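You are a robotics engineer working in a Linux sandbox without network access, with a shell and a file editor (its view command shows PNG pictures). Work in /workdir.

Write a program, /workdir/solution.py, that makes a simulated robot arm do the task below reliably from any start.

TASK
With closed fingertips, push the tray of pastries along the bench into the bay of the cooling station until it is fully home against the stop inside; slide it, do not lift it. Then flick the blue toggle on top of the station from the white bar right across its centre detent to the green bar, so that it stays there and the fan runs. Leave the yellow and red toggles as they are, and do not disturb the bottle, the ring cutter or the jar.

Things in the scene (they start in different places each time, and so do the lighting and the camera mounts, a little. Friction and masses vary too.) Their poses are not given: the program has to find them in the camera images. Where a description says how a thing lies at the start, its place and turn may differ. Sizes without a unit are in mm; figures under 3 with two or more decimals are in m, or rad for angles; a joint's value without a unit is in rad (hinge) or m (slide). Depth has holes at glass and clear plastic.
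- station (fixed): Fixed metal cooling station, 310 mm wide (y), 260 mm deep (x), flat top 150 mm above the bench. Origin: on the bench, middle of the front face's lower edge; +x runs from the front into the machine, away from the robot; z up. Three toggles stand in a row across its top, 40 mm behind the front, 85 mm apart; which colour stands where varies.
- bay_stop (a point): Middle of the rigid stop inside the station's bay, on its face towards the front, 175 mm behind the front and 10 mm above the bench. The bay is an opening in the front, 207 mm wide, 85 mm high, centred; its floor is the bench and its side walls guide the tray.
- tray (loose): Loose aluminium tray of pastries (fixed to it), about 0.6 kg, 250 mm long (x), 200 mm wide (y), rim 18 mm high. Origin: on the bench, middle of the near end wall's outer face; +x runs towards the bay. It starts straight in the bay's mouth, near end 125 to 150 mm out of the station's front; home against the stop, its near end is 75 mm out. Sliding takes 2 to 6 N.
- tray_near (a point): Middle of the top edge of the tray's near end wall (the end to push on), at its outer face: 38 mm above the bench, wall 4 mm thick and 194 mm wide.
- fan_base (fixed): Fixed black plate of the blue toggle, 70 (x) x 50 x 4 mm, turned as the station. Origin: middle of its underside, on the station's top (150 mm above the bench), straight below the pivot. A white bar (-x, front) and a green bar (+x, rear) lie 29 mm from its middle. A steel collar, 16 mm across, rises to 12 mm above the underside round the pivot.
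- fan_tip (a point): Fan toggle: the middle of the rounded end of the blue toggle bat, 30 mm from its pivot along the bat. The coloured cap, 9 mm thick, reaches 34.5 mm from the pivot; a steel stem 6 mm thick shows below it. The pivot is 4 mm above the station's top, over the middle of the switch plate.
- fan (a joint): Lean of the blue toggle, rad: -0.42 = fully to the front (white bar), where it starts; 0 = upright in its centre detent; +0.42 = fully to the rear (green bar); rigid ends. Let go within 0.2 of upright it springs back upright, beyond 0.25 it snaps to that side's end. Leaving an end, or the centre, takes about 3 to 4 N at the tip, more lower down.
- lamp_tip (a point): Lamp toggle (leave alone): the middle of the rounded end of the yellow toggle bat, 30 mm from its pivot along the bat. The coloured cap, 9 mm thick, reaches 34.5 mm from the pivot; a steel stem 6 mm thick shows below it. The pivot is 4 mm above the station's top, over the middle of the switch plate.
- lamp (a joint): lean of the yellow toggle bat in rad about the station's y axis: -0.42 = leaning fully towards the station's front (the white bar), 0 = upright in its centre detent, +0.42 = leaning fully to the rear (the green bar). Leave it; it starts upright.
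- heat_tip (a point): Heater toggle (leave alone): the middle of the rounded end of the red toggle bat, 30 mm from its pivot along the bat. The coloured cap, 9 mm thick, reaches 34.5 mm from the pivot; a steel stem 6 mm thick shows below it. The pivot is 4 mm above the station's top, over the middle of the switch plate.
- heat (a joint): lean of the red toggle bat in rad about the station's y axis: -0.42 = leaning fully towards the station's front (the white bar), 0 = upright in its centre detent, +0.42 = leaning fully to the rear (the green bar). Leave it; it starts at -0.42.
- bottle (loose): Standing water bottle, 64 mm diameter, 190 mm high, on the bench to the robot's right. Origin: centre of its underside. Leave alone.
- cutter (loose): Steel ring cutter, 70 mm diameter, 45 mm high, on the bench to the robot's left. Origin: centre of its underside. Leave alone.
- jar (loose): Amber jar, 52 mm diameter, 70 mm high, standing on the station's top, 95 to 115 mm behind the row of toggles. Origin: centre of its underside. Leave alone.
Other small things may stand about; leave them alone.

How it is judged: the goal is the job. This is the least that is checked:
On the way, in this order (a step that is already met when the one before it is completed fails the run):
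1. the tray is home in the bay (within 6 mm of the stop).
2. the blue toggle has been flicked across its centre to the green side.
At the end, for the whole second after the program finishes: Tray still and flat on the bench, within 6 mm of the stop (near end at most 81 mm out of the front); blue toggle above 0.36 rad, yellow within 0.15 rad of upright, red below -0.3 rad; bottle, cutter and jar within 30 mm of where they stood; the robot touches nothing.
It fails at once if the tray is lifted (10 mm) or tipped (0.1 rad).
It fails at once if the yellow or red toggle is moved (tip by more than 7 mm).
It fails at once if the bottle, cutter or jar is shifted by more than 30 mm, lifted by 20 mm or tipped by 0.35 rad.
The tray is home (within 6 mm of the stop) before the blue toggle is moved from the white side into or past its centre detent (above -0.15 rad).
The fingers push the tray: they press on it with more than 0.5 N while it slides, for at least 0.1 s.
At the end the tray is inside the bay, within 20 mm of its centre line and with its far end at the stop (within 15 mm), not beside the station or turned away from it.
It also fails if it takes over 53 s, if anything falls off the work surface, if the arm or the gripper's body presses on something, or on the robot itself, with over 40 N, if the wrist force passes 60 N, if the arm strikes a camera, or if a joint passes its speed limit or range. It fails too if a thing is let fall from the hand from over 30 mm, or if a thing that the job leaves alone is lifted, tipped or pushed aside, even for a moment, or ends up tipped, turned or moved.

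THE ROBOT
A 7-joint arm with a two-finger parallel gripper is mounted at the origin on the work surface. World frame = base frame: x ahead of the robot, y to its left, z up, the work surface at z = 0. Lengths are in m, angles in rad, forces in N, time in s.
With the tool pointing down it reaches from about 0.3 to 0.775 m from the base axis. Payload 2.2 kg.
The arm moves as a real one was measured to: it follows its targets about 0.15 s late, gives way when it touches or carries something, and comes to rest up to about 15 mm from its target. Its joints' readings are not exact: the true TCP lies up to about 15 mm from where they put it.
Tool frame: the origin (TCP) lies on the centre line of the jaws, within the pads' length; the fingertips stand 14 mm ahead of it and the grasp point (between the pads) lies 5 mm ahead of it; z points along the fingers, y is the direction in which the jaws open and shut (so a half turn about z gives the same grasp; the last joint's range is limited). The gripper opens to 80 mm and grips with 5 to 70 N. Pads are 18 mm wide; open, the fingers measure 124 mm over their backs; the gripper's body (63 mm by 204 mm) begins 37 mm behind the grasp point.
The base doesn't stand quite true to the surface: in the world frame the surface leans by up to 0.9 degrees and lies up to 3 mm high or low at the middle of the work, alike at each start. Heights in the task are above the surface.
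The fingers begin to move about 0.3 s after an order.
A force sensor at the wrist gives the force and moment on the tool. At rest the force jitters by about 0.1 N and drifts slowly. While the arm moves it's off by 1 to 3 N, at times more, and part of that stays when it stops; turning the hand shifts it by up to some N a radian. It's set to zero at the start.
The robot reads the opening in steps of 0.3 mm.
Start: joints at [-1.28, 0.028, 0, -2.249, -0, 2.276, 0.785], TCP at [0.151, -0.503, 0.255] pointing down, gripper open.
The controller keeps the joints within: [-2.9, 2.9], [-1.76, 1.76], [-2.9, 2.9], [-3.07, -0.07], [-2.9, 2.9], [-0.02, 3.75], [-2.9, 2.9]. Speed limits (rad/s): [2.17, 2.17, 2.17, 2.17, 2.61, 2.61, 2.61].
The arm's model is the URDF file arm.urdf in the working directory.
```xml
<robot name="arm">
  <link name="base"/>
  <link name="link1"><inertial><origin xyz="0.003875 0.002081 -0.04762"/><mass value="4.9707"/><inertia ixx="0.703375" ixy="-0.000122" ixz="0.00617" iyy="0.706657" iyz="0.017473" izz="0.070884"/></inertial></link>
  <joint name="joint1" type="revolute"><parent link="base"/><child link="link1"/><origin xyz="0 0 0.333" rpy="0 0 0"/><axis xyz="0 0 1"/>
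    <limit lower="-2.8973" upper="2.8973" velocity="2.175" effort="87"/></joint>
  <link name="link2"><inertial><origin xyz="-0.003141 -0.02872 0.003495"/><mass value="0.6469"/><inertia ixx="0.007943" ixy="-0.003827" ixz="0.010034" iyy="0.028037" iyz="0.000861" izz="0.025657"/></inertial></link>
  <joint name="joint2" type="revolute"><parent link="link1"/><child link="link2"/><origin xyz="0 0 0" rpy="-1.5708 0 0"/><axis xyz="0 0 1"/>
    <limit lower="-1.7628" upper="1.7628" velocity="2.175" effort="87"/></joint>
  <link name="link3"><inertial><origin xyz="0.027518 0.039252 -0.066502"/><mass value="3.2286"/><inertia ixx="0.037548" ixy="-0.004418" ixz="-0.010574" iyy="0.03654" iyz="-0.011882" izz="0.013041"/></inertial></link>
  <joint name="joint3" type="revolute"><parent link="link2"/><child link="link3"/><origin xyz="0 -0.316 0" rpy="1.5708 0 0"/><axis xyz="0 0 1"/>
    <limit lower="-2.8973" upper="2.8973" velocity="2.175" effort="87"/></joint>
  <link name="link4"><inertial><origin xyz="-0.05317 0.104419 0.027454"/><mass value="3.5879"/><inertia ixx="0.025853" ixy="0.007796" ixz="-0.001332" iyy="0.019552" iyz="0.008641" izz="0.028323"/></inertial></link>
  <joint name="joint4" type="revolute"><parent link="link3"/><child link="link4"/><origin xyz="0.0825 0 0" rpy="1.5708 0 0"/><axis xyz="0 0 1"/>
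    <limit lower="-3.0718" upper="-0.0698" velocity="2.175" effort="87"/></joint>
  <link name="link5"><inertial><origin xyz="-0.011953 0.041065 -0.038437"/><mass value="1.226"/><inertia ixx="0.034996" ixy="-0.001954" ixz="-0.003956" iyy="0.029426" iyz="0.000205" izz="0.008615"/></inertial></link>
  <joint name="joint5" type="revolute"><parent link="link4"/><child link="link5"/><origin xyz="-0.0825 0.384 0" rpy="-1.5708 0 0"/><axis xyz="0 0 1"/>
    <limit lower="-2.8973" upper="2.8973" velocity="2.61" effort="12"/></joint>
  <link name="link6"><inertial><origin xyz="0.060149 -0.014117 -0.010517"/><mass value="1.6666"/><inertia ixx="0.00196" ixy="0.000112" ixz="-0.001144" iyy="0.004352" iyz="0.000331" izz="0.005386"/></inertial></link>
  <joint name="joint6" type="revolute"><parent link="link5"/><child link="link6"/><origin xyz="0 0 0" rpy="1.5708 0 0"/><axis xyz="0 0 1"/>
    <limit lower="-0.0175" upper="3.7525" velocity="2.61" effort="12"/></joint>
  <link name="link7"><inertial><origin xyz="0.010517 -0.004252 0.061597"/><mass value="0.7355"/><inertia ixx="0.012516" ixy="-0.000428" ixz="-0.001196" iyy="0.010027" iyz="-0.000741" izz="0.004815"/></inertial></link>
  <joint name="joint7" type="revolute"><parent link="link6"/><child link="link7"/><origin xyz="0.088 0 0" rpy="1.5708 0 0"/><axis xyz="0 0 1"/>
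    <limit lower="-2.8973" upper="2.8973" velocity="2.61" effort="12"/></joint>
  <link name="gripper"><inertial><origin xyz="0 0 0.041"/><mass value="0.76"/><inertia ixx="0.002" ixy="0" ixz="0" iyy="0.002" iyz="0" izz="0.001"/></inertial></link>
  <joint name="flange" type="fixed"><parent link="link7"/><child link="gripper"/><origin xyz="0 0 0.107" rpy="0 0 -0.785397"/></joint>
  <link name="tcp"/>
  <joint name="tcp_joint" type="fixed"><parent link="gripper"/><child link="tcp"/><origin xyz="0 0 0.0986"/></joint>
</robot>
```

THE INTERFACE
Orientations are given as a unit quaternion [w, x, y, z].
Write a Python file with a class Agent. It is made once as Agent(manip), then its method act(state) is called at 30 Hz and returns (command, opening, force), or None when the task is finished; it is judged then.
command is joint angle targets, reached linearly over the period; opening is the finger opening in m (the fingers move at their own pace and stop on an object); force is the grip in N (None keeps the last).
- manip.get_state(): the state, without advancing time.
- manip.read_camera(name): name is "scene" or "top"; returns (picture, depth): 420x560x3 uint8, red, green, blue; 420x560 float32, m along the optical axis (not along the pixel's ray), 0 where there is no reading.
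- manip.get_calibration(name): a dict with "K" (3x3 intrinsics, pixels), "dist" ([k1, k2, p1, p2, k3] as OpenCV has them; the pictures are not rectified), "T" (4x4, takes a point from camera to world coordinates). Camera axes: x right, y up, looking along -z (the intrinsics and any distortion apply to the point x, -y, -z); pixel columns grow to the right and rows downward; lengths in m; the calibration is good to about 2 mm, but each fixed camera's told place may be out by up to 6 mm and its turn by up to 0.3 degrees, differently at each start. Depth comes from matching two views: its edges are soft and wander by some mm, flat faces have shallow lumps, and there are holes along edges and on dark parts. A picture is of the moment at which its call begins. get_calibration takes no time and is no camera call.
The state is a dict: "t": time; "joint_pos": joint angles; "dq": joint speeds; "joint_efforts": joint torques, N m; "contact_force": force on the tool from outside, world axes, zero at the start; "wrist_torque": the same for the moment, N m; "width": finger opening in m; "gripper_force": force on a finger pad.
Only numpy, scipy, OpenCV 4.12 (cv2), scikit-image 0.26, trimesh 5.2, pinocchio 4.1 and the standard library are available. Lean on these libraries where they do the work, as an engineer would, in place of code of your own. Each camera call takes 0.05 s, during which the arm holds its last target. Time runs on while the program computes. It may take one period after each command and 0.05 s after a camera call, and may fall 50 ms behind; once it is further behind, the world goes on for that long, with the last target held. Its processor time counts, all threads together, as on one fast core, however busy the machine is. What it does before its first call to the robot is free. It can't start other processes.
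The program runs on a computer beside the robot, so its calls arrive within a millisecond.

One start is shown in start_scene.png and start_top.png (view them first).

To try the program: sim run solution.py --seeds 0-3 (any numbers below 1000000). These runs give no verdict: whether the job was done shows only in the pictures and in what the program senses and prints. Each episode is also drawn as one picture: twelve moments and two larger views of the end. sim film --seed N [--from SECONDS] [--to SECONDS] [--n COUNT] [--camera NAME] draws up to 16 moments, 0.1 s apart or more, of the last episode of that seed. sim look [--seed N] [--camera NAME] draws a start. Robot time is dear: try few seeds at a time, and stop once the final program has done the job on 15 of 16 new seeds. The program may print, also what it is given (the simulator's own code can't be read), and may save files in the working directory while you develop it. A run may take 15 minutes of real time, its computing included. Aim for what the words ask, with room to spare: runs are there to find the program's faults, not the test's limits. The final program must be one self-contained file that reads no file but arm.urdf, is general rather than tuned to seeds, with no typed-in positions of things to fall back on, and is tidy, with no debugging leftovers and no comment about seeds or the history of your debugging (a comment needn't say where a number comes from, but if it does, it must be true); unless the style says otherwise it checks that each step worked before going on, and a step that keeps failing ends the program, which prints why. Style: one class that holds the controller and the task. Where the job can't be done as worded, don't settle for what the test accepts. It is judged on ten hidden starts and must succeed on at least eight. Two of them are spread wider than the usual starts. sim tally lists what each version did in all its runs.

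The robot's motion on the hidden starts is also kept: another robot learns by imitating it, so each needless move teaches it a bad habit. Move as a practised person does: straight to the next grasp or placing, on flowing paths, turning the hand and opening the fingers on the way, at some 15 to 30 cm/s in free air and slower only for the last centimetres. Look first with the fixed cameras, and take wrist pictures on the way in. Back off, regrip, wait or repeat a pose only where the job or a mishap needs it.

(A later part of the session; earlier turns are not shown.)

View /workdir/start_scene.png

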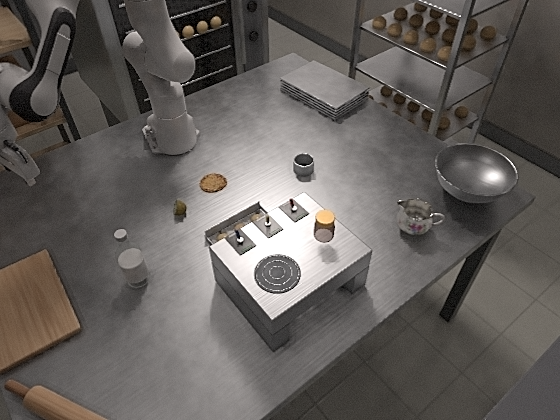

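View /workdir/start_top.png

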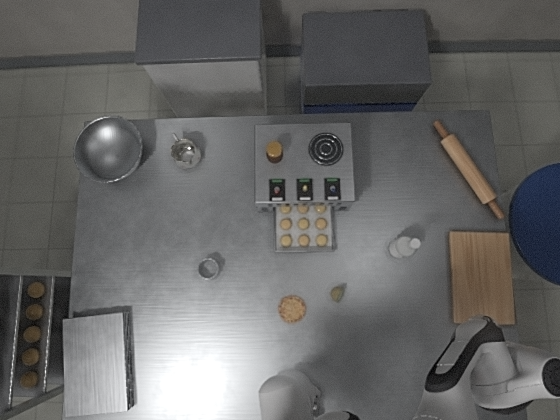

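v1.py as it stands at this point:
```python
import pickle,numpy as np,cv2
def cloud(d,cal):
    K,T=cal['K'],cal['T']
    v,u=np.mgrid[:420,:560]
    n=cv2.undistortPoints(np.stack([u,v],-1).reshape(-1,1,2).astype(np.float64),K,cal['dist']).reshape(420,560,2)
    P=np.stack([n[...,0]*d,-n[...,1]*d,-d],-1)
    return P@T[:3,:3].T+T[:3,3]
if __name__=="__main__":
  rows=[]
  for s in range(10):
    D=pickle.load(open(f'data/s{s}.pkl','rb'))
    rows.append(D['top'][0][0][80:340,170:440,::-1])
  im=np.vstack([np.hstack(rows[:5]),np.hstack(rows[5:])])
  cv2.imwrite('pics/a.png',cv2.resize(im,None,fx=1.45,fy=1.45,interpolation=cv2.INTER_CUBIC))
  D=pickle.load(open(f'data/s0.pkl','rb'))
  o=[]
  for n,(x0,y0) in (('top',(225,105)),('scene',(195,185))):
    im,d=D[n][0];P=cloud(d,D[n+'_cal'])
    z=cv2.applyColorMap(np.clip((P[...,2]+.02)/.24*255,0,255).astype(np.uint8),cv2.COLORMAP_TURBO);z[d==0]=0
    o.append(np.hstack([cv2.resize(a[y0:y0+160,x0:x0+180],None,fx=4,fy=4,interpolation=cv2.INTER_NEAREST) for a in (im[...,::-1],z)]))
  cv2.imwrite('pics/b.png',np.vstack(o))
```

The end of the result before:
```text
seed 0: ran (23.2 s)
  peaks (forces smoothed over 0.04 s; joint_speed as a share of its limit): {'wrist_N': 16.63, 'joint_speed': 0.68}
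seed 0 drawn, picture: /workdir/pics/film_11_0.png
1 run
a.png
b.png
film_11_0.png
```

```bash
cd /workdir; python -c "import matplotlib" ; cat > v3.py <<'E'
import pickle,numpy as np,cv2,pinocchio as pin
from v1 import cloud
np.set_printoptions(precision=4,suppress=True,linewidth=200)
E=pickle.load(open('data/ex.pkl','rb'))
M=pin.buildModelFromUrdf('arm.urdf');D=M.createData();f=M.getFrameId('tcp')
def fk(q):
    pin.framesForwardKinematics(M,D,q);return D.oMf[f].copy()
if __name__=='__main__':
  O,yaw=E['O'];R=pin.rpy.rpyToMatrix(0,0,yaw)
  for i,(tag,st,q,p) in enumerate(E['log']):
    if i%(2 if tag=='push' else 6)==0 and tag!='turn':
        X=fk(st['joint_pos']);tip=X.act(np.array([0,0,.014]))
        print(tag,'%.2f'%st['t'],((p-O)@R*1e3).round(1),((tip-O)@R*1e3).round(1),(st['contact_force']@R).round(1),((st['joint_pos']-q)*1e3).round(0),round(st['width'],4))
  print([s['tag'] for s in E['shots']])
  S=E['shots'][1:]
  a=[s['scene'][0][100:290,150:340,::-1] for s in S];b=[s['top'][0][130:320,205:395,::-1] for s in S]
  a+=[a[0]*0]*(12-len(a));b+=[b[0]*0]*(12-len(b))
  im=np.vstack([np.hstack(x) for x in (a[:6],a[6:],b[:6],b[6:])])
  cv2.imwrite('pics/a.png',cv2.resize(im,None,fx=1.75,fy=1.75,interpolation=cv2.INTER_CUBIC))
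E
python v3.py
```

View /workdir/pics/film_11_0.png

View /workdir/pics/a.png

```text
go 0.00 [-319.9 -564.4  233. ] [-320.  -564.4  233. ] [0. 0. 0.] [-0.  1.  0.  3.  0. -5. -0.] 0.0806
go 0.30 [-319.1 -560.7  233.4] [-320.  -564.3  232.6] [-0.1 -0.2  0.1] [-5. 11.  0. 12. -0. -6. -2.] 0.0806
go 0.50 [-315.3 -542.9  235.2] [-319.7 -562.9  231.2] [-0.5 -0.4  0.4] [-26.  52.   0.  55.   0. -10. -11.] 0.0743
go 0.70 [-307.1 -504.8  238.8] [-312.8 -548.4  227.9] [-1.2 -1.3 -0.3] [-57. 122.   1. 119.  -0. -15. -34.] 0.0548
go 0.90 [-294.3 -446.1  243.9] [-300.3 -510.4  230.9] [-1.  -2.1 -0.6] [-97. 175.   5. 162.   0. -11. -63.] 0.0349
go 1.10 [-277.9 -371.8  249.3] [-283.3 -449.3  237. ] [-0.3 -0.9 -0.5] [-146.  199.   12.  164.    0.   11.  -89.] 0.0148
go 1.30 [-259.7 -290.4  252.9] [-264.6 -371.4  242.9] [-2.1 -1.2 -0.6] [-195.  180.   20.  129.   -0.   33. -114.] 0.0007
go 1.50 [-241.7 -211.2  252.7] [-247.6 -286.1  248.3] [ 0.1  1.4 -0. ] [-220.  110.   26.   75.    0.   23. -121.] 0.0003
go 1.70 [-225.6 -141.9  246.9] [-233.4 -204.6  249.8] [-0.4  0.5 -0.1] [-203.   16.   28.   20.    0.   -5.  -92.] 0.0003
go 1.90 [-212.4  -87.2  234.3] [-224.8 -134.8  246.3] [ 0.2  0.1 -0. ] [-158.  -60.   28.   -9.    0.  -58.  -41.] 0.0003
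go 2.10 [-202.8  -48.3  215.4] [-218.   -82.2  236.4] [-1.1  0.3  1.5] [-110. -108.   28.  -23.    0.  -89.    7.] 0.0003
go 2.40 [-196.5  -23.7  191.8] [-208.7  -37.2  206.3] [-0.9  0.2 -1.3] [-49. -79.  25. -23.   0. -65.  51.] 0.0003
go 2.60 [-192.8   -9.9  166.1] [-203.2  -24.6  191.9] [-1.1 -1.5  0.2] [ -49. -108.   21.  -17.    0.  -98.   80.] 0.0003
go 2.80 [-191.    -3.3  141.8] [-200.7   -9.5  166.7] [-0.2  0.2 -1.2] [ -27. -101.   21.  -15.    0.  -94.   89.] 0.0003
go 3.10 [-190.2   -0.8  122. ] [-196.7   -4.4  138.1] [-0.3  0.3  0.7] [-21. -65.  18.  -8.   0. -71.  67.] 0.0003
go 3.30 [-190.    -0.1  108.5] [-195.9   -1.8  123.4] [-0.8 -0.8 -0.2] [-17. -60.  18.  -8.   0. -65.  56.] 0.0003
go 3.50 [-190.    -0.   101.8] [-196.    -1.2  107.7] [-0.8 -0.1 -0.9] [-16. -31.  17.  -9.   0. -38.  38.] 0.0003
go 3.70 [-190.   -0.  100.] [-195.4   -1.1  100.6] [-1.1 -0.7 -0.1] [-16. -11.  17.  -7.   0. -20.  24.] 0.0003
hi 3.90 [-190.    0.  100.] [-194.8   -0.9   99.6] [-1.1 -0.7 -0.1] [-16.  -7.  17.  -5.   0. -17.  18.] 0.0003
hi 4.10 [-190.    0.  100.] [-194.7   -0.8   99.7] [-1.2 -0.5 -0. ] [-16.  -7.  17.  -5.   0. -17.  17.] 0.0003
hi 4.30 [-190.    0.  100.] [-194.7   -0.8   99.7] [-1.2 -0.5  0.1] [-16.  -7.  17.  -5.   0. -17.  17.] 0.0003
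hi 4.50 [-190.    0.  100.] [-194.7   -0.8   99.7] [-1.1 -0.5  0. ] [-16.  -7.  17.  -5.   0. -17.  17.] 0.0003
hi 4.70 [-190.    0.  100.] [-194.7   -0.8   99.7] [-1.2 -0.4 -0.1] [-16.  -7.  17.  -5.   0. -17.  17.] 0.0003
down 5.00 [-190.     0.    99.1] [-194.7   -0.8   99.7] [-1.2 -0.5  0. ] [-16. -10.  17.  -5.   0. -20.  17.] 0.0003
down 5.20 [-190.     0.    88.9] [-194.6   -0.8   99.3] [-1.1 -0.9  0.1] [-16. -43.  17.  -6.   0. -51.  17.] 0.0003
down 5.40 [-190.     0.    67.5] [-194.8   -0.7   91.4] [-1.5 -0.1 -0.3] [-16. -92.  17. -13.   0. -93.  17.] 0.0003
down 5.60 [-190.     0.    42.5] [-196.7   -1.    70.1] [-1.2 -0.3  0.7] [ -16. -111.   17.  -26.    0.  -99.   17.] 0.0003
down 5.80 [-190.     0.    24.3] [-198.1   -1.2   44.3] [-0.6 -0.7  0.1] [-16. -87.  16. -31.   0. -71.  16.] 0.0003
down 6.00 [-190.     0.    18.1] [-196.5   -0.7   24.5] [-0.5  0.1  0. ] [-16. -33.  16. -15.   0. -35.  16.] 0.0003
down 6.20 [-190.    0.   18.] [-194.6   -0.3   16.6] [-1.  -0.6 -0.2] [-16.  -1.  15.  -2.   0. -17.  15.] 0.0003
down 6.40 [-190.    0.   18.] [-193.7   -0.    16.7] [-1.  -0.5 -0.1] [-15.  -0.  15.  -0.   0. -16.  15.] 0.0003
down 6.60 [-190.    0.   18.] [-193.7   -0.    16.7] [-1.  -0.5  0. ] [-15.  -0.  15.  -0.   0. -16.  15.] 0.0003
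push 6.83 [-187.3    0.    18. ] [-193.7   -0.    16.7] [-1.2 -0.4  0. ] [-14.  -4.  15.  -8.   0. -12.  17.] 0.0003
push 6.90 [-184.7    0.    18. ] [-193.6   -0.    16.7] [-1.4 -0.6  0.2] [-12.  -7.  15. -16.   0.  -8.  19.] 0.0003
push 6.97 [-182.    0.   18.] [-192.9    0.1   17. ] [-1.6 -0.6 -0.1] [-10. -11.  15. -22.   0.  -3.  20.] 0.0003
push 7.03 [-179.3    0.    18. ] [-190.8    0.2   17.8] [-0.9 -1.  -0.1] [ -9. -14.  14. -27.   0.   1.  21.] 0.0003
push 7.10 [-176.7    0.    18. ] [-187.8    0.4   18.8] [-1.2 -0.2  0.5] [ -7. -18.  13. -29.   0.   5.  21.] 0.0003
push 7.17 [-174.    0.   18.] [-184.7    0.6   19.6] [-1.2  0.2  1. ] [ -5. -20.  11. -32.   0.  10.  21.] 0.0003
push 7.23 [-171.3    0.    18. ] [-181.8    0.7   19.9] [-1.3  0.2 -0.2] [ -4. -21.  10. -33.   0.  14.  22.] 0.0003
push 7.30 [-168.7    0.    18. ] [-179.     0.9   19.9] [-1.2 -0.7 -0.2] [ -2. -20.   9. -34.   0.  18.  22.] 0.0003
push 7.37 [-166.    0.   18.] [-176.2    1.1   19.7] [-1.  -0.4  0.1] [ -0. -20.   8. -35.   0.  23.  22.] 0.0003
push 7.43 [-163.3    0.    18. ] [-173.4    1.3   19.5] [-1.4 -0.2 -0.1] [  1. -18.   7. -36.   0.  27.  22.] 0.0003
push 7.50 [-160.7    0.    18. ] [-170.4    1.5   19.3] [-1.3 -0.3  0.1] [  3. -17.   6. -37.   0.  31.  23.] 0.0003
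push 7.57 [-158.    0.   18.] [-167.5    1.7   19.1] [-1.1 -0.2 -0.6] [  4. -16.   4. -37.   0.  36.  23.] 0.0003
push 7.63 [-155.3    0.    18. ] [-164.6    1.9   18.9] [-1.4 -0.5 -0.4] [  6. -15.   3. -38.   0.  40.  23.] 0.0003
push 7.70 [-152.7    0.    18. ] [-161.7    2.1   18.8] [-1.3 -0.2 -0.6] [  7. -15.   2. -39.   0.  44.  23.] 0.0003
push 7.77 [-150.    0.   18.] [-159.     2.2   18.7] [-1.5 -0.3 -0.1] [  9. -14.   1. -39.   0.  46.  23.] 0.0003
push 7.83 [-147.3    0.    18. ] [-156.3    2.3   18.7] [-1.2 -0.2  0. ] [ 10. -14.   0. -39.   0.  47.  24.] 0.0003
push 7.90 [-144.7    0.    18. ] [-153.6    2.4   18.7] [-1.3  0.1  0.3] [ 11. -14.  -1. -40.   0.  48.  24.] 0.0003
push 7.97 [-142.    0.   18.] [-150.9    2.5   18.7] [-1.3 -0.5  0. ] [ 12. -14.  -1. -40.   0.  48.  24.] 0.0003
push 8.03 [-139.3    0.    18. ] [-148.2    2.5   18.8] [-1.2 -0.7 -0.3] [ 12. -15.  -1. -40.   0.  48.  24.] 0.0003
push 8.10 [-136.7    0.    18. ] [-145.5    2.4   18.8] [-1.1 -0.4  0.1] [ 12. -15.  -1. -40.   0.  48.  24.] 0.0003
push 8.17 [-134.    0.   18.] [-142.9    2.3   18.8] [-1.7 -0.7  0.1] [ 12. -15.  -2. -40.   0.  48.  23.] 0.0003
push 8.23 [-131.3    0.    18. ] [-140.2    2.3   18.8] [-1.4 -0.5  0.3] [ 11. -15.  -2. -40.   0.  48.  23.] 0.0003
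push 8.30 [-128.7    0.    18. ] [-137.6    2.3   18.8] [-0.9 -0.7 -0. ] [ 11. -15.  -2. -41.   0.  48.  23.] 0.0003
push 8.37 [-126.    0.   18.] [-134.9    2.3   18.7] [-1.3 -1.3 -0.2] [ 11. -15.  -2. -41.   0.  48.  23.] 0.0003
push 8.43 [-123.3    0.    18. ] [-132.3    2.2   18.7] [-1.6 -1.  -0. ] [ 11. -15.  -2. -41.   0.  48.  23.] 0.0003
push 8.50 [-120.7    0.    18. ] [-129.6    2.3   18.7] [-1.2 -0.4 -0.1] [ 11. -16.  -2. -41.   0.  48.  23.] 0.0003
push 8.57 [-118.    0.   18.] [-127.6    2.2   18.6] [-2.8 -0.5  1.6] [ 11. -16.  -2. -42.   0.  47.  23.] 0.0003
push 8.63 [-115.3    0.    18. ] [-125.6    2.3   18.8] [-2.3 -1.1 -0.5] [ 12. -18.  -2. -44.   0.  46.  23.] 0.0003
push 8.70 [-112.7    0.    18. ] [-123.5    2.3   18.8] [-2.9 -0.9  0.8] [ 12. -19.  -2. -45.   0.  46.  23.] 0.0003
push 8.77 [-110.    0.   18.] [-121.     2.4   18.8] [-2.  -0.3  0.4] [ 12. -19.  -2. -46.   0.  46.  23.] 0.0003
push 8.83 [-107.3    0.    18. ] [-118.4    2.4   18.9] [-2.9 -0.3  0.1] [ 12. -20.  -2. -46.   0.  46.  23.] 0.0003
push 8.90 [-104.7    0.    18. ] [-115.6    2.3   18.9] [-2.7 -0.8  0.6] [ 12. -20.  -2. -46.   0.  46.  22.] 0.0003
push 8.97 [-102.    0.   18.] [-112.9    2.3   19. ] [-3.  -1.2  1.4] [ 12. -20.  -2. -46.   0.  46.  22.] 0.0003
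push 9.03 [-99.3   0.   18. ] [-110.1    2.3   19. ] [-2.8 -1.   1.9] [ 12. -20.  -2. -47.   0.  46.  22.] 0.0003
push 9.10 [-96.7   0.   18. ] [-107.4    2.3   19.1] [-3.1 -0.7  0.9] [ 11. -21.  -2. -47.   0.  46.  22.] 0.0003
push 9.17 [-94.   0.  18.] [-104.8    2.3   19.2] [-2.7 -0.5  1. ] [ 11. -21.  -2. -47.   0.  46.  22.] 0.0003
push 9.23 [-91.3   0.   18. ] [-102.2    2.3   19.2] [-3.  -0.3  0.9] [ 11. -21.  -2. -47.   0.  46.  22.] 0.0003
push 9.30 [-88.7   0.   18. ] [-99.6   2.3  19.3] [-2.9 -0.7  0.9] [ 11. -22.  -2. -48.   0.  46.  22.] 0.0003
push 9.37 [-86.   0.  18.] [-96.9   2.3  19.3] [-2.8 -0.3  1.2] [ 11. -22.  -2. -48.   0.  46.  22.] 0.0003
push 9.43 [-83.3   0.   18. ] [-94.3   2.3  19.4] [-3.1 -0.2  1.8] [ 11. -22.  -2. -48.   0.  46.  22.] 0.0003
push 9.50 [-80.7   0.   18. ] [-91.6   2.3  19.4] [-3.2 -0.4  1.5] [ 11. -23.  -2. -49.   0.  46.  22.] 0.0003
push 9.57 [-78.   0.  18.] [-88.9   2.3  19.5] [-2.7 -0.6  1.6] [ 11. -23.  -2. -49.   0.  46.  22.] 0.0003
push 9.63 [-75.3   0.   18. ] [-86.2   2.2  19.6] [-2.3 -0.6  1.7] [ 11. -23.  -2. -49.   0.  46.  22.] 0.0003
push 9.70 [-72.7   0.   18. ] [-83.6   2.2  19.6] [-2.8 -0.3  1.4] [ 11. -23.  -2. -49.   0.  46.  21.] 0.0003
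push 9.77 [-70.   0.  18.] [-80.9   2.2  19.7] [-3.2 -0.2  1.8] [ 11. -24.  -2. -50.   0.  46.  21.] 0.0003
push 9.83 [-67.3   0.   18. ] [-78.3   2.2  19.7] [-3.  -0.2  1.9] [ 11. -24.  -2. -50.   0.  46.  21.] 0.0003
push 9.90 [-64.7   0.   18. ] [-75.6   2.2  19.8] [-7.7 -2.1  5.7] [ 11. -24.  -2. -50.   0.  46.  21.] 0.0003
push 9.97 [-62.   0.  18.] [-75.4   1.7  19.8] [-8.3 -1.4  4.2] [ 10. -28.  -2. -55.   0.  40.  20.] 0.0003
push 10.03 [-59.3   0.   18. ] [-75.2   1.3  19.9] [-9.2 -1.3  4.1] [ 11. -32.  -2. -60.   0.  37.  20.] 0.0003
push 10.10 [-56.7   0.   18. ] [-74.8   0.7  20. ] [-10.3  -2.2   5. ] [ 10. -36.  -2. -66.   0.  35.  19.] 0.0003
push 10.17 [-54.   0.  18.] [-74.3   0.   20. ] [-12.2  -2.5   5.4] [ 10. -39.  -2. -71.   0.  32.  18.] 0.0003
push 10.23 [-54.   0.  18.] [-74.   -0.3  20.1] [-15.2  -1.1   6.3] [  9. -39.  -2. -67.   0.  24.  16.] 0.0003
push 10.30 [-54.   0.  18.] [-74.1  -0.3  20.2] [-16.1  -2.5   7.5] [  9. -38.  -2. -63.   0.  15.  15.] 0.0003
push 10.37 [-54.   0.  18.] [-74.1  -0.4  20.2] [-16.   -2.8   7. ] [  9. -38.  -2. -60.   0.   9.  14.] 0.0003
push 10.43 [-54.   0.  18.] [-74.1  -0.4  20.2] [-15.9  -2.6   7.2] [  9. -38.  -2. -59.   0.   6.  13.] 0.0003
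push 10.50 [-54.   0.  18.] [-74.1  -0.4  20.2] [-15.9  -2.5   7.3] [  9. -37.  -2. -59.   0.   6.  13.] 0.0003
push 10.57 [-54.   0.  18.] [-74.1  -0.4  20.2] [-15.9  -2.6   7.3] [  9. -37.  -2. -59.   0.   6.  13.] 0.0003
push 10.63 [-54.   0.  18.] [-74.1  -0.4  20.2] [-15.9  -2.5   7.4] [  9. -37.  -2. -59.   0.   6.  13.] 0.0003
push 10.70 [-54.   0.  18.] [-74.1  -0.4  20.2] [-15.8  -2.5   7.3] [  9. -37.  -2. -59.   0.   6.  13.] 0.0003
push 10.77 [-54.   0.  18.] [-74.1  -0.4  20.2] [-15.9  -2.5   7.3] [  9. -37.  -2. -59.   0.   6.  13.] 0.0003
up 11.00 [-54.5  -0.   18.1] [-74.1  -0.4  20.2] [-15.8  -2.5   7.2] [  9. -36.  -2. -57.   0.   5.  13.] 0.0003
up 11.20 [-60.8  -0.   19.9] [-74.2  -0.4  20.2] [-15.5  -2.4   7.2] [  7. -21.  -2. -35.   0.  -2.  11.] 0.0003
up 11.40 [-75.1  -0.2  28.8] [-74.4  -0.4  20.1] [-11.6  -1.6   7.4] [ 1. 27. -2. 20.  0. -9.  5.] 0.0003
up 11.60 [-91.8  -1.5  53.6] [-75.2  -0.6  21.8] [-1.  -0.4 -0.9] [ -3. 119.  -2.  85.   0.  19.   1.] 0.0003
up 11.80 [-100.7   -7.1   95.4] [-80.5  -1.1  42.3] [-1.5 -0.6 -0.8] [  6. 183.  -2.  84.   0. 105.   9.] 0.0003
up 12.10 [-94.7 -20.6 140.4] [-90.   -5.9 109.1] [-1.1 -0.4  0.7] [ 30.  88.  -2.   5.   0. 103.  39.] 0.0003
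up 12.30 [-75.  -41.9 170.7] [-88.3 -18.3 136.3] [-2.3  0.3 -1.4] [ 56.  45.  -4. -63.  -0. 129.  66.] 0.0003
up 12.50 [-51.4 -64.7 181.1] [-69.9 -43.5 170.9] [-1.9  0.7  0.4] [ 52. -33.  -7. -86.   0.  84.  62.] 0.0003
up 12.80 [-35.1 -80.2 180.9] [-46.4 -73.1 183. ] [-1.3 -0.9  0. ] [ 22. -43.  -8. -61.   0.  47.  32.] 0.0003
up 13.00 [-30.1 -84.9 180. ] [-36.6 -78.7 179.1] [-0.7 -0.9  0.1] [ 20. -25.  -8. -45.   0.  48.  27.] 0.0003
up 13.20 [-30. -85. 180.] [-30.3 -84.9 177.5] [-0.9 -0.8  0.1] [  8.  -6.  -8. -23.   0.  41.  16.] 0.0003
up 13.40 [-30. -85. 180.] [-30.  -84.8 177.1] [-1.2 -0.6 -0.1] [  8.  -4.  -8. -21.   0.  40.  16.] 0.0003
up 13.60 [-30. -85. 180.] [-30.  -84.9 177.1] [-1.4 -0.7 -0.1] [  8.  -4.  -8. -21.   0.  40.  16.] 0.0003
up 13.80 [-30. -85. 180.] [-30.  -84.8 177.1] [-1.3 -0.6 -0. ] [  8.  -4.  -8. -21.   0.  40.  16.] 0.0003
left 14.10 [-30.  -83.7 180. ] [-30.  -84.9 177.1] [-1.4 -0.5  0.1] [  6.  -4.  -8. -21.   0.  40.  13.] 0.0003
left 14.30 [-30.  -69.5 180. ] [-30.  -83.9 177.2] [-1.2 -0.8 -0. ] [-21.  -5.  -6. -23.   0.  40. -13.] 0.0003
left 14.50 [-30.  -36.5 180. ] [-30.3 -69.4 177.7] [-0.8 -0.9  0.5] [-63. -13.   2. -32.   0.  42. -72.] 0.0003
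left 14.70 [-30.    7.6 180. ] [-31.1 -32.4 178.6] [-1.  -0.9 -0.9] [-80. -27.   7. -49.   0.  47. -98.] 0.0003
left 14.90 [-30.   49.3 180. ] [-32.2  14.3 179.1] [-1.9 -1.3 -0.8] [-71. -36.  10. -62.   0.  52. -90.] 0.0003
left 15.10 [-30.   76.4 180. ] [-32.7  55.2 179. ] [-1.8  0.9  0.7] [-45. -32.  10. -57.   0.  52. -64.] 0.0003
left 15.30 [-30.   84.8 180. ] [-32.1  79.9 178.2] [-1.5 -0.1 -0.4] [-17. -16.  10. -36.   0.  45. -35.] 0.0003
left 15.50 [-30.  85. 180.] [-30.8  85.3 177.5] [-1.  -0.8  0.1] [ -9.  -7.  10. -24.   0.  40. -24.] 0.0003
left 15.70 [-30.  85. 180.] [-30.5  84.9 177.5] [-1.  -0.6 -0.1] [ -9.  -6.   9. -23.   0.  39. -24.] 0.0003
left 15.90 [-30.  85. 180.] [-30.5  84.9 177.5] [-0.9 -0.6 -0.2] [ -9.  -6.   9. -23.   0.  39. -24.] 0.0003
['', 'go', 'go', 'hi', 'down', 'push', 'up', 'up', 'up', 'left', 'turn', 'turn']
Traceback (most recent call last):
  File "<string>", line 1, in <module>
    import matplotlib
ModuleNotFoundError: No module named 'matplotlib'
```

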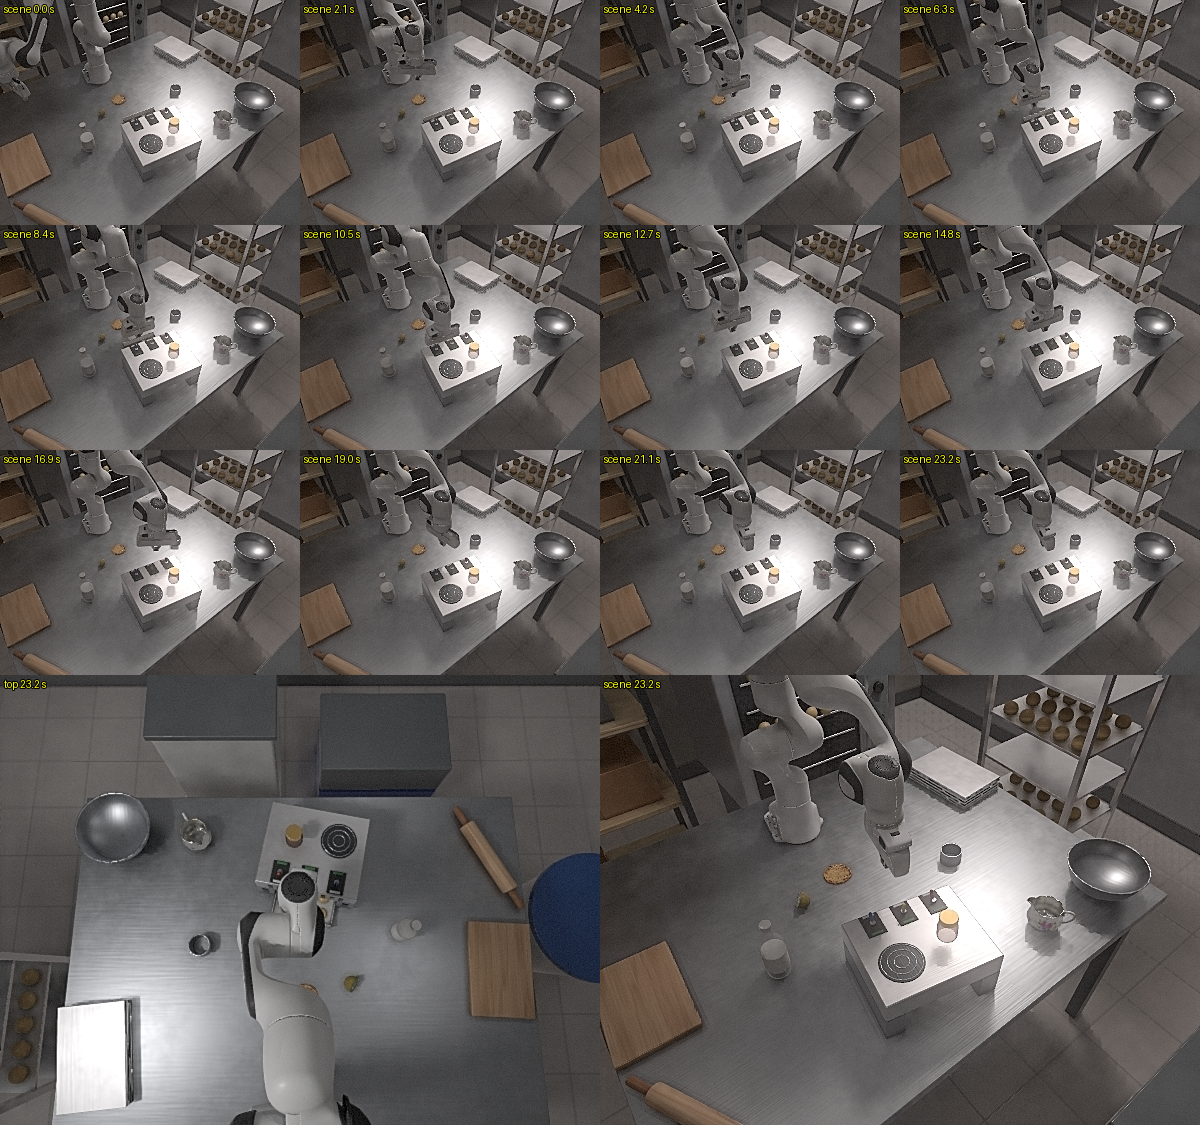

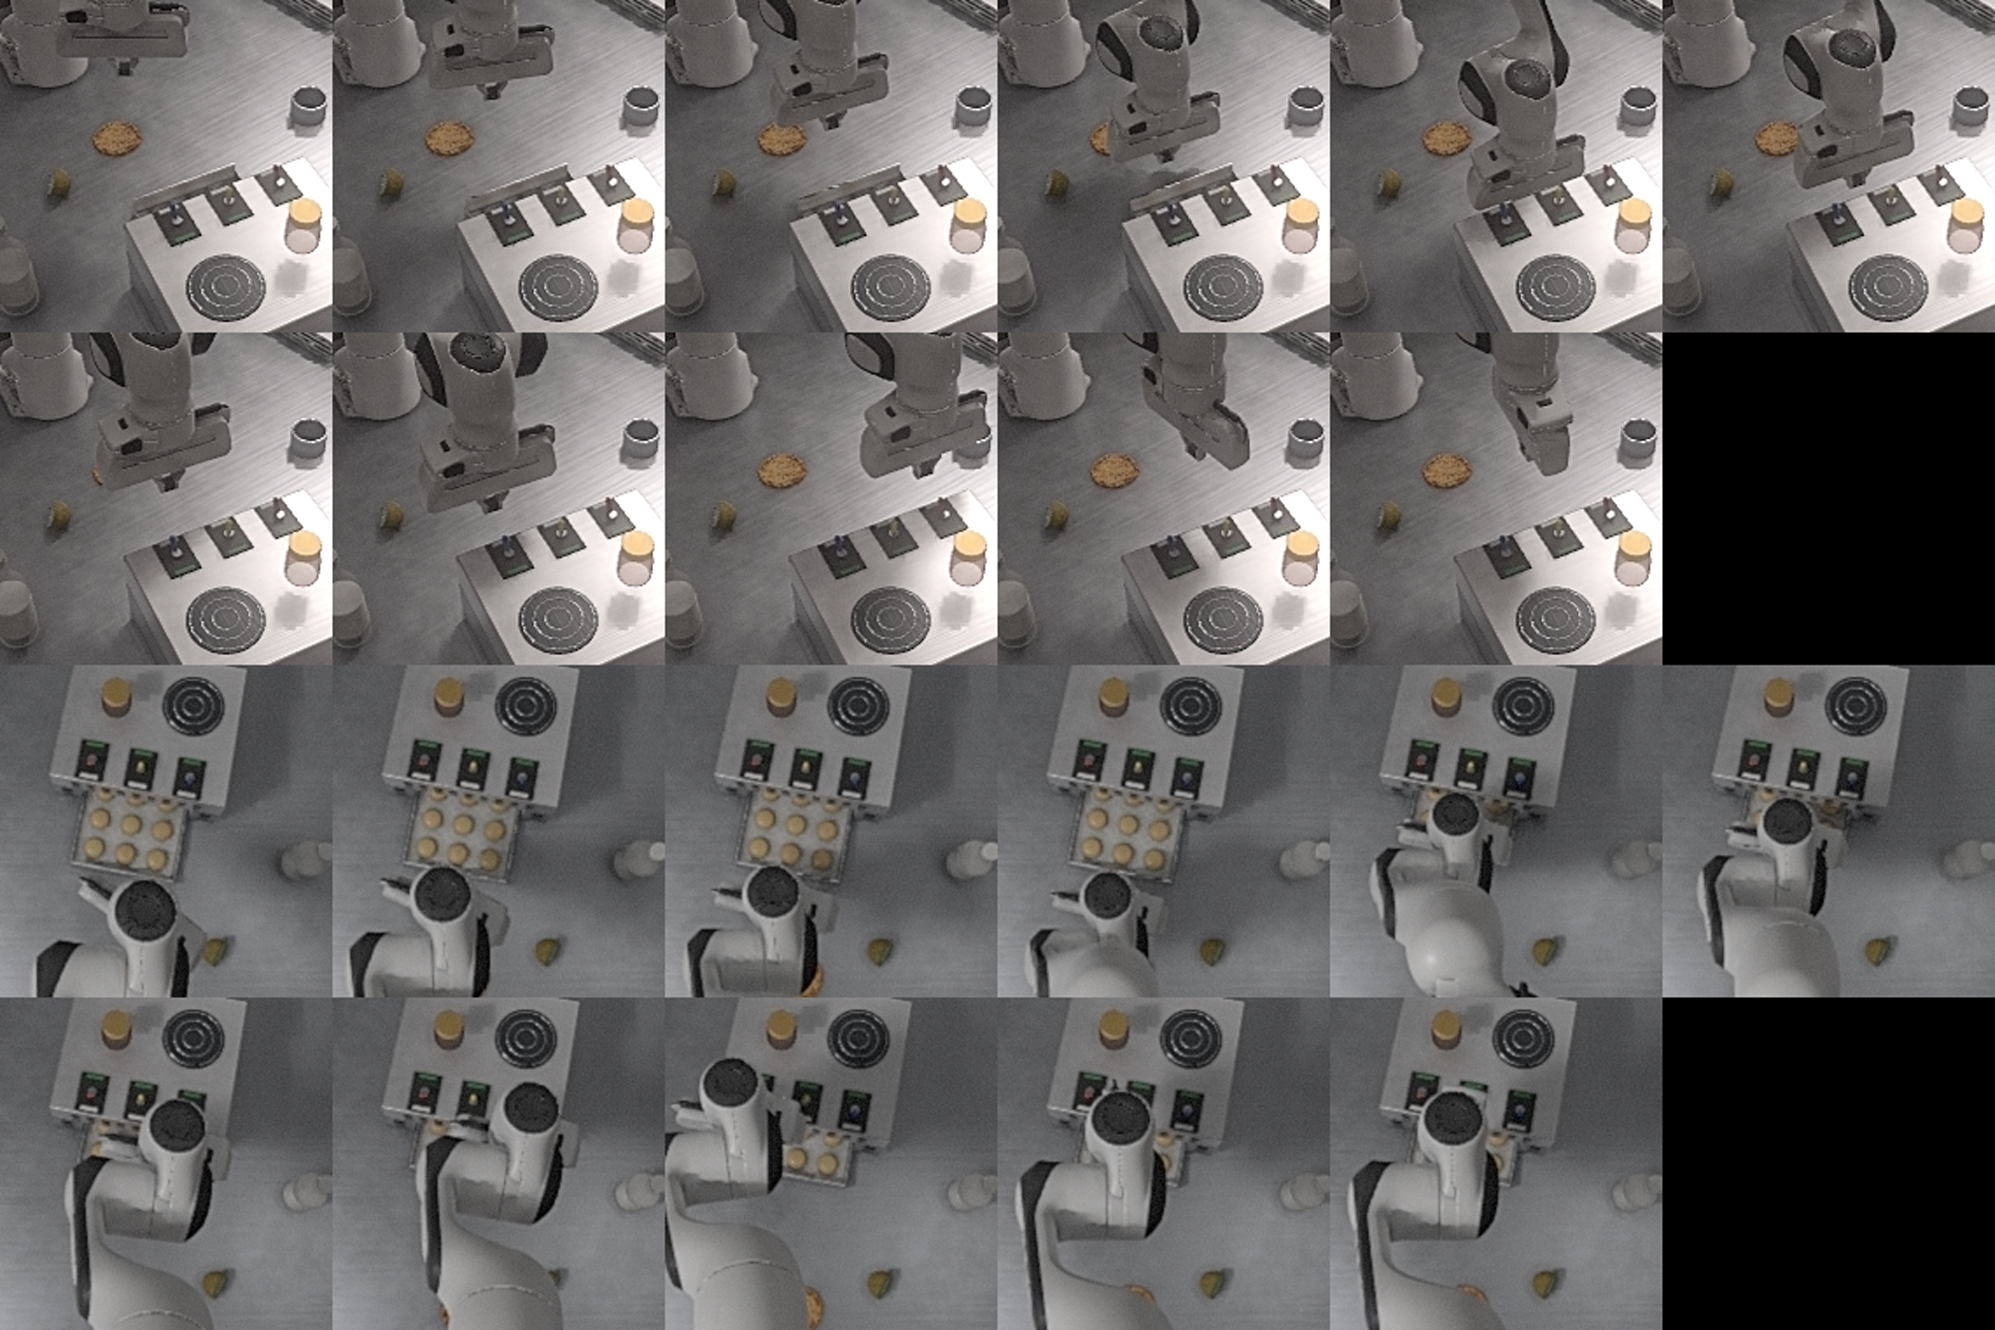

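```bash
cd /workdir; cat > v4.py <<'E'
from v3 import *
rows=[]
for k in (2,3,4,7,8,9,10,11):
  s=E['shots'][k]
  ims=[np.zeros((420,520,3),np.uint8),np.zeros((420,240,3),np.uint8),np.zeros((420,240,3),np.uint8)]
  for n in('scene','top'):
    im,d,st=s[n];P=cloud(d,E['cal'][n]);X=fk(st['joint_pos'])
    L=((P-X.translation)@X.rotation)[d>0]*1e3
    L=L[(abs(L[:,0])<60)&(abs(L[:,1])<130)&(L[:,2]<25)&(L[:,2]>-170)]
    for p in L:
        c=tuple(int(v) for v in cv2.applyColorMap(np.uint8([[np.clip((p[0]+10)*5,0,255)]]),cv2.COLORMAP_TURBO)[0,0]) if n=='scene' else (255,255,255)
        cv2.circle(ims[0],(int(260+2*p[1]),int(350+2*p[2])),1,c,-1)
        cv2.circle(ims[1],(int(120+2*p[0]),int(350+2*p[2])),1,c,-1)
        if p[2]>-90: cv2.circle(ims[2],(int(120+1.5*p[0]),int(210+1.5*p[1])),1,c,-1)
  cv2.line(ims[0],(260,0),(260,420),(90,90,90));cv2.line(ims[1],(120,0),(120,420),(90,90,90));cv2.line(ims[2],(120,0),(120,420),(90,90,90))
  r=np.hstack(ims);cv2.line(r,(0,378),(760,378),(90,90,90));rows.append(r)
cv2.imwrite('pics/a.png',np.hstack([np.vstack(rows[:4]),np.vstack(rows[4:])]))
o=[]
for k,(x0,y0) in ((3,(200,120)),(8,(190,145)),(9,(250,125))):
    im,d,st=E['shots'][k]['scene'];P=cloud(d,E['cal']['scene']);X=fk(st['joint_pos']);L=(P-X.translation)@X.rotation
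    z=cv2.applyColorMap(np.clip((L[...,0]+.04)/.1*255,0,255).astype(np.uint8),cv2.COLORMAP_TURBO);z[d==0]=0
    o.append(np.vstack([cv2.resize(a[y0:y0+75,x0:x0+100],None,fx=6,fy=6,interpolation=cv2.INTER_NEAREST) for a in (cv2.convertScaleAbs(im[...,::-1],alpha=1.5),z)]))
cv2.imwrite('pics/b.png',np.hstack(o))
E
python v4.py
```

View /workdir/pics/a.png

View /workdir/pics/b.png

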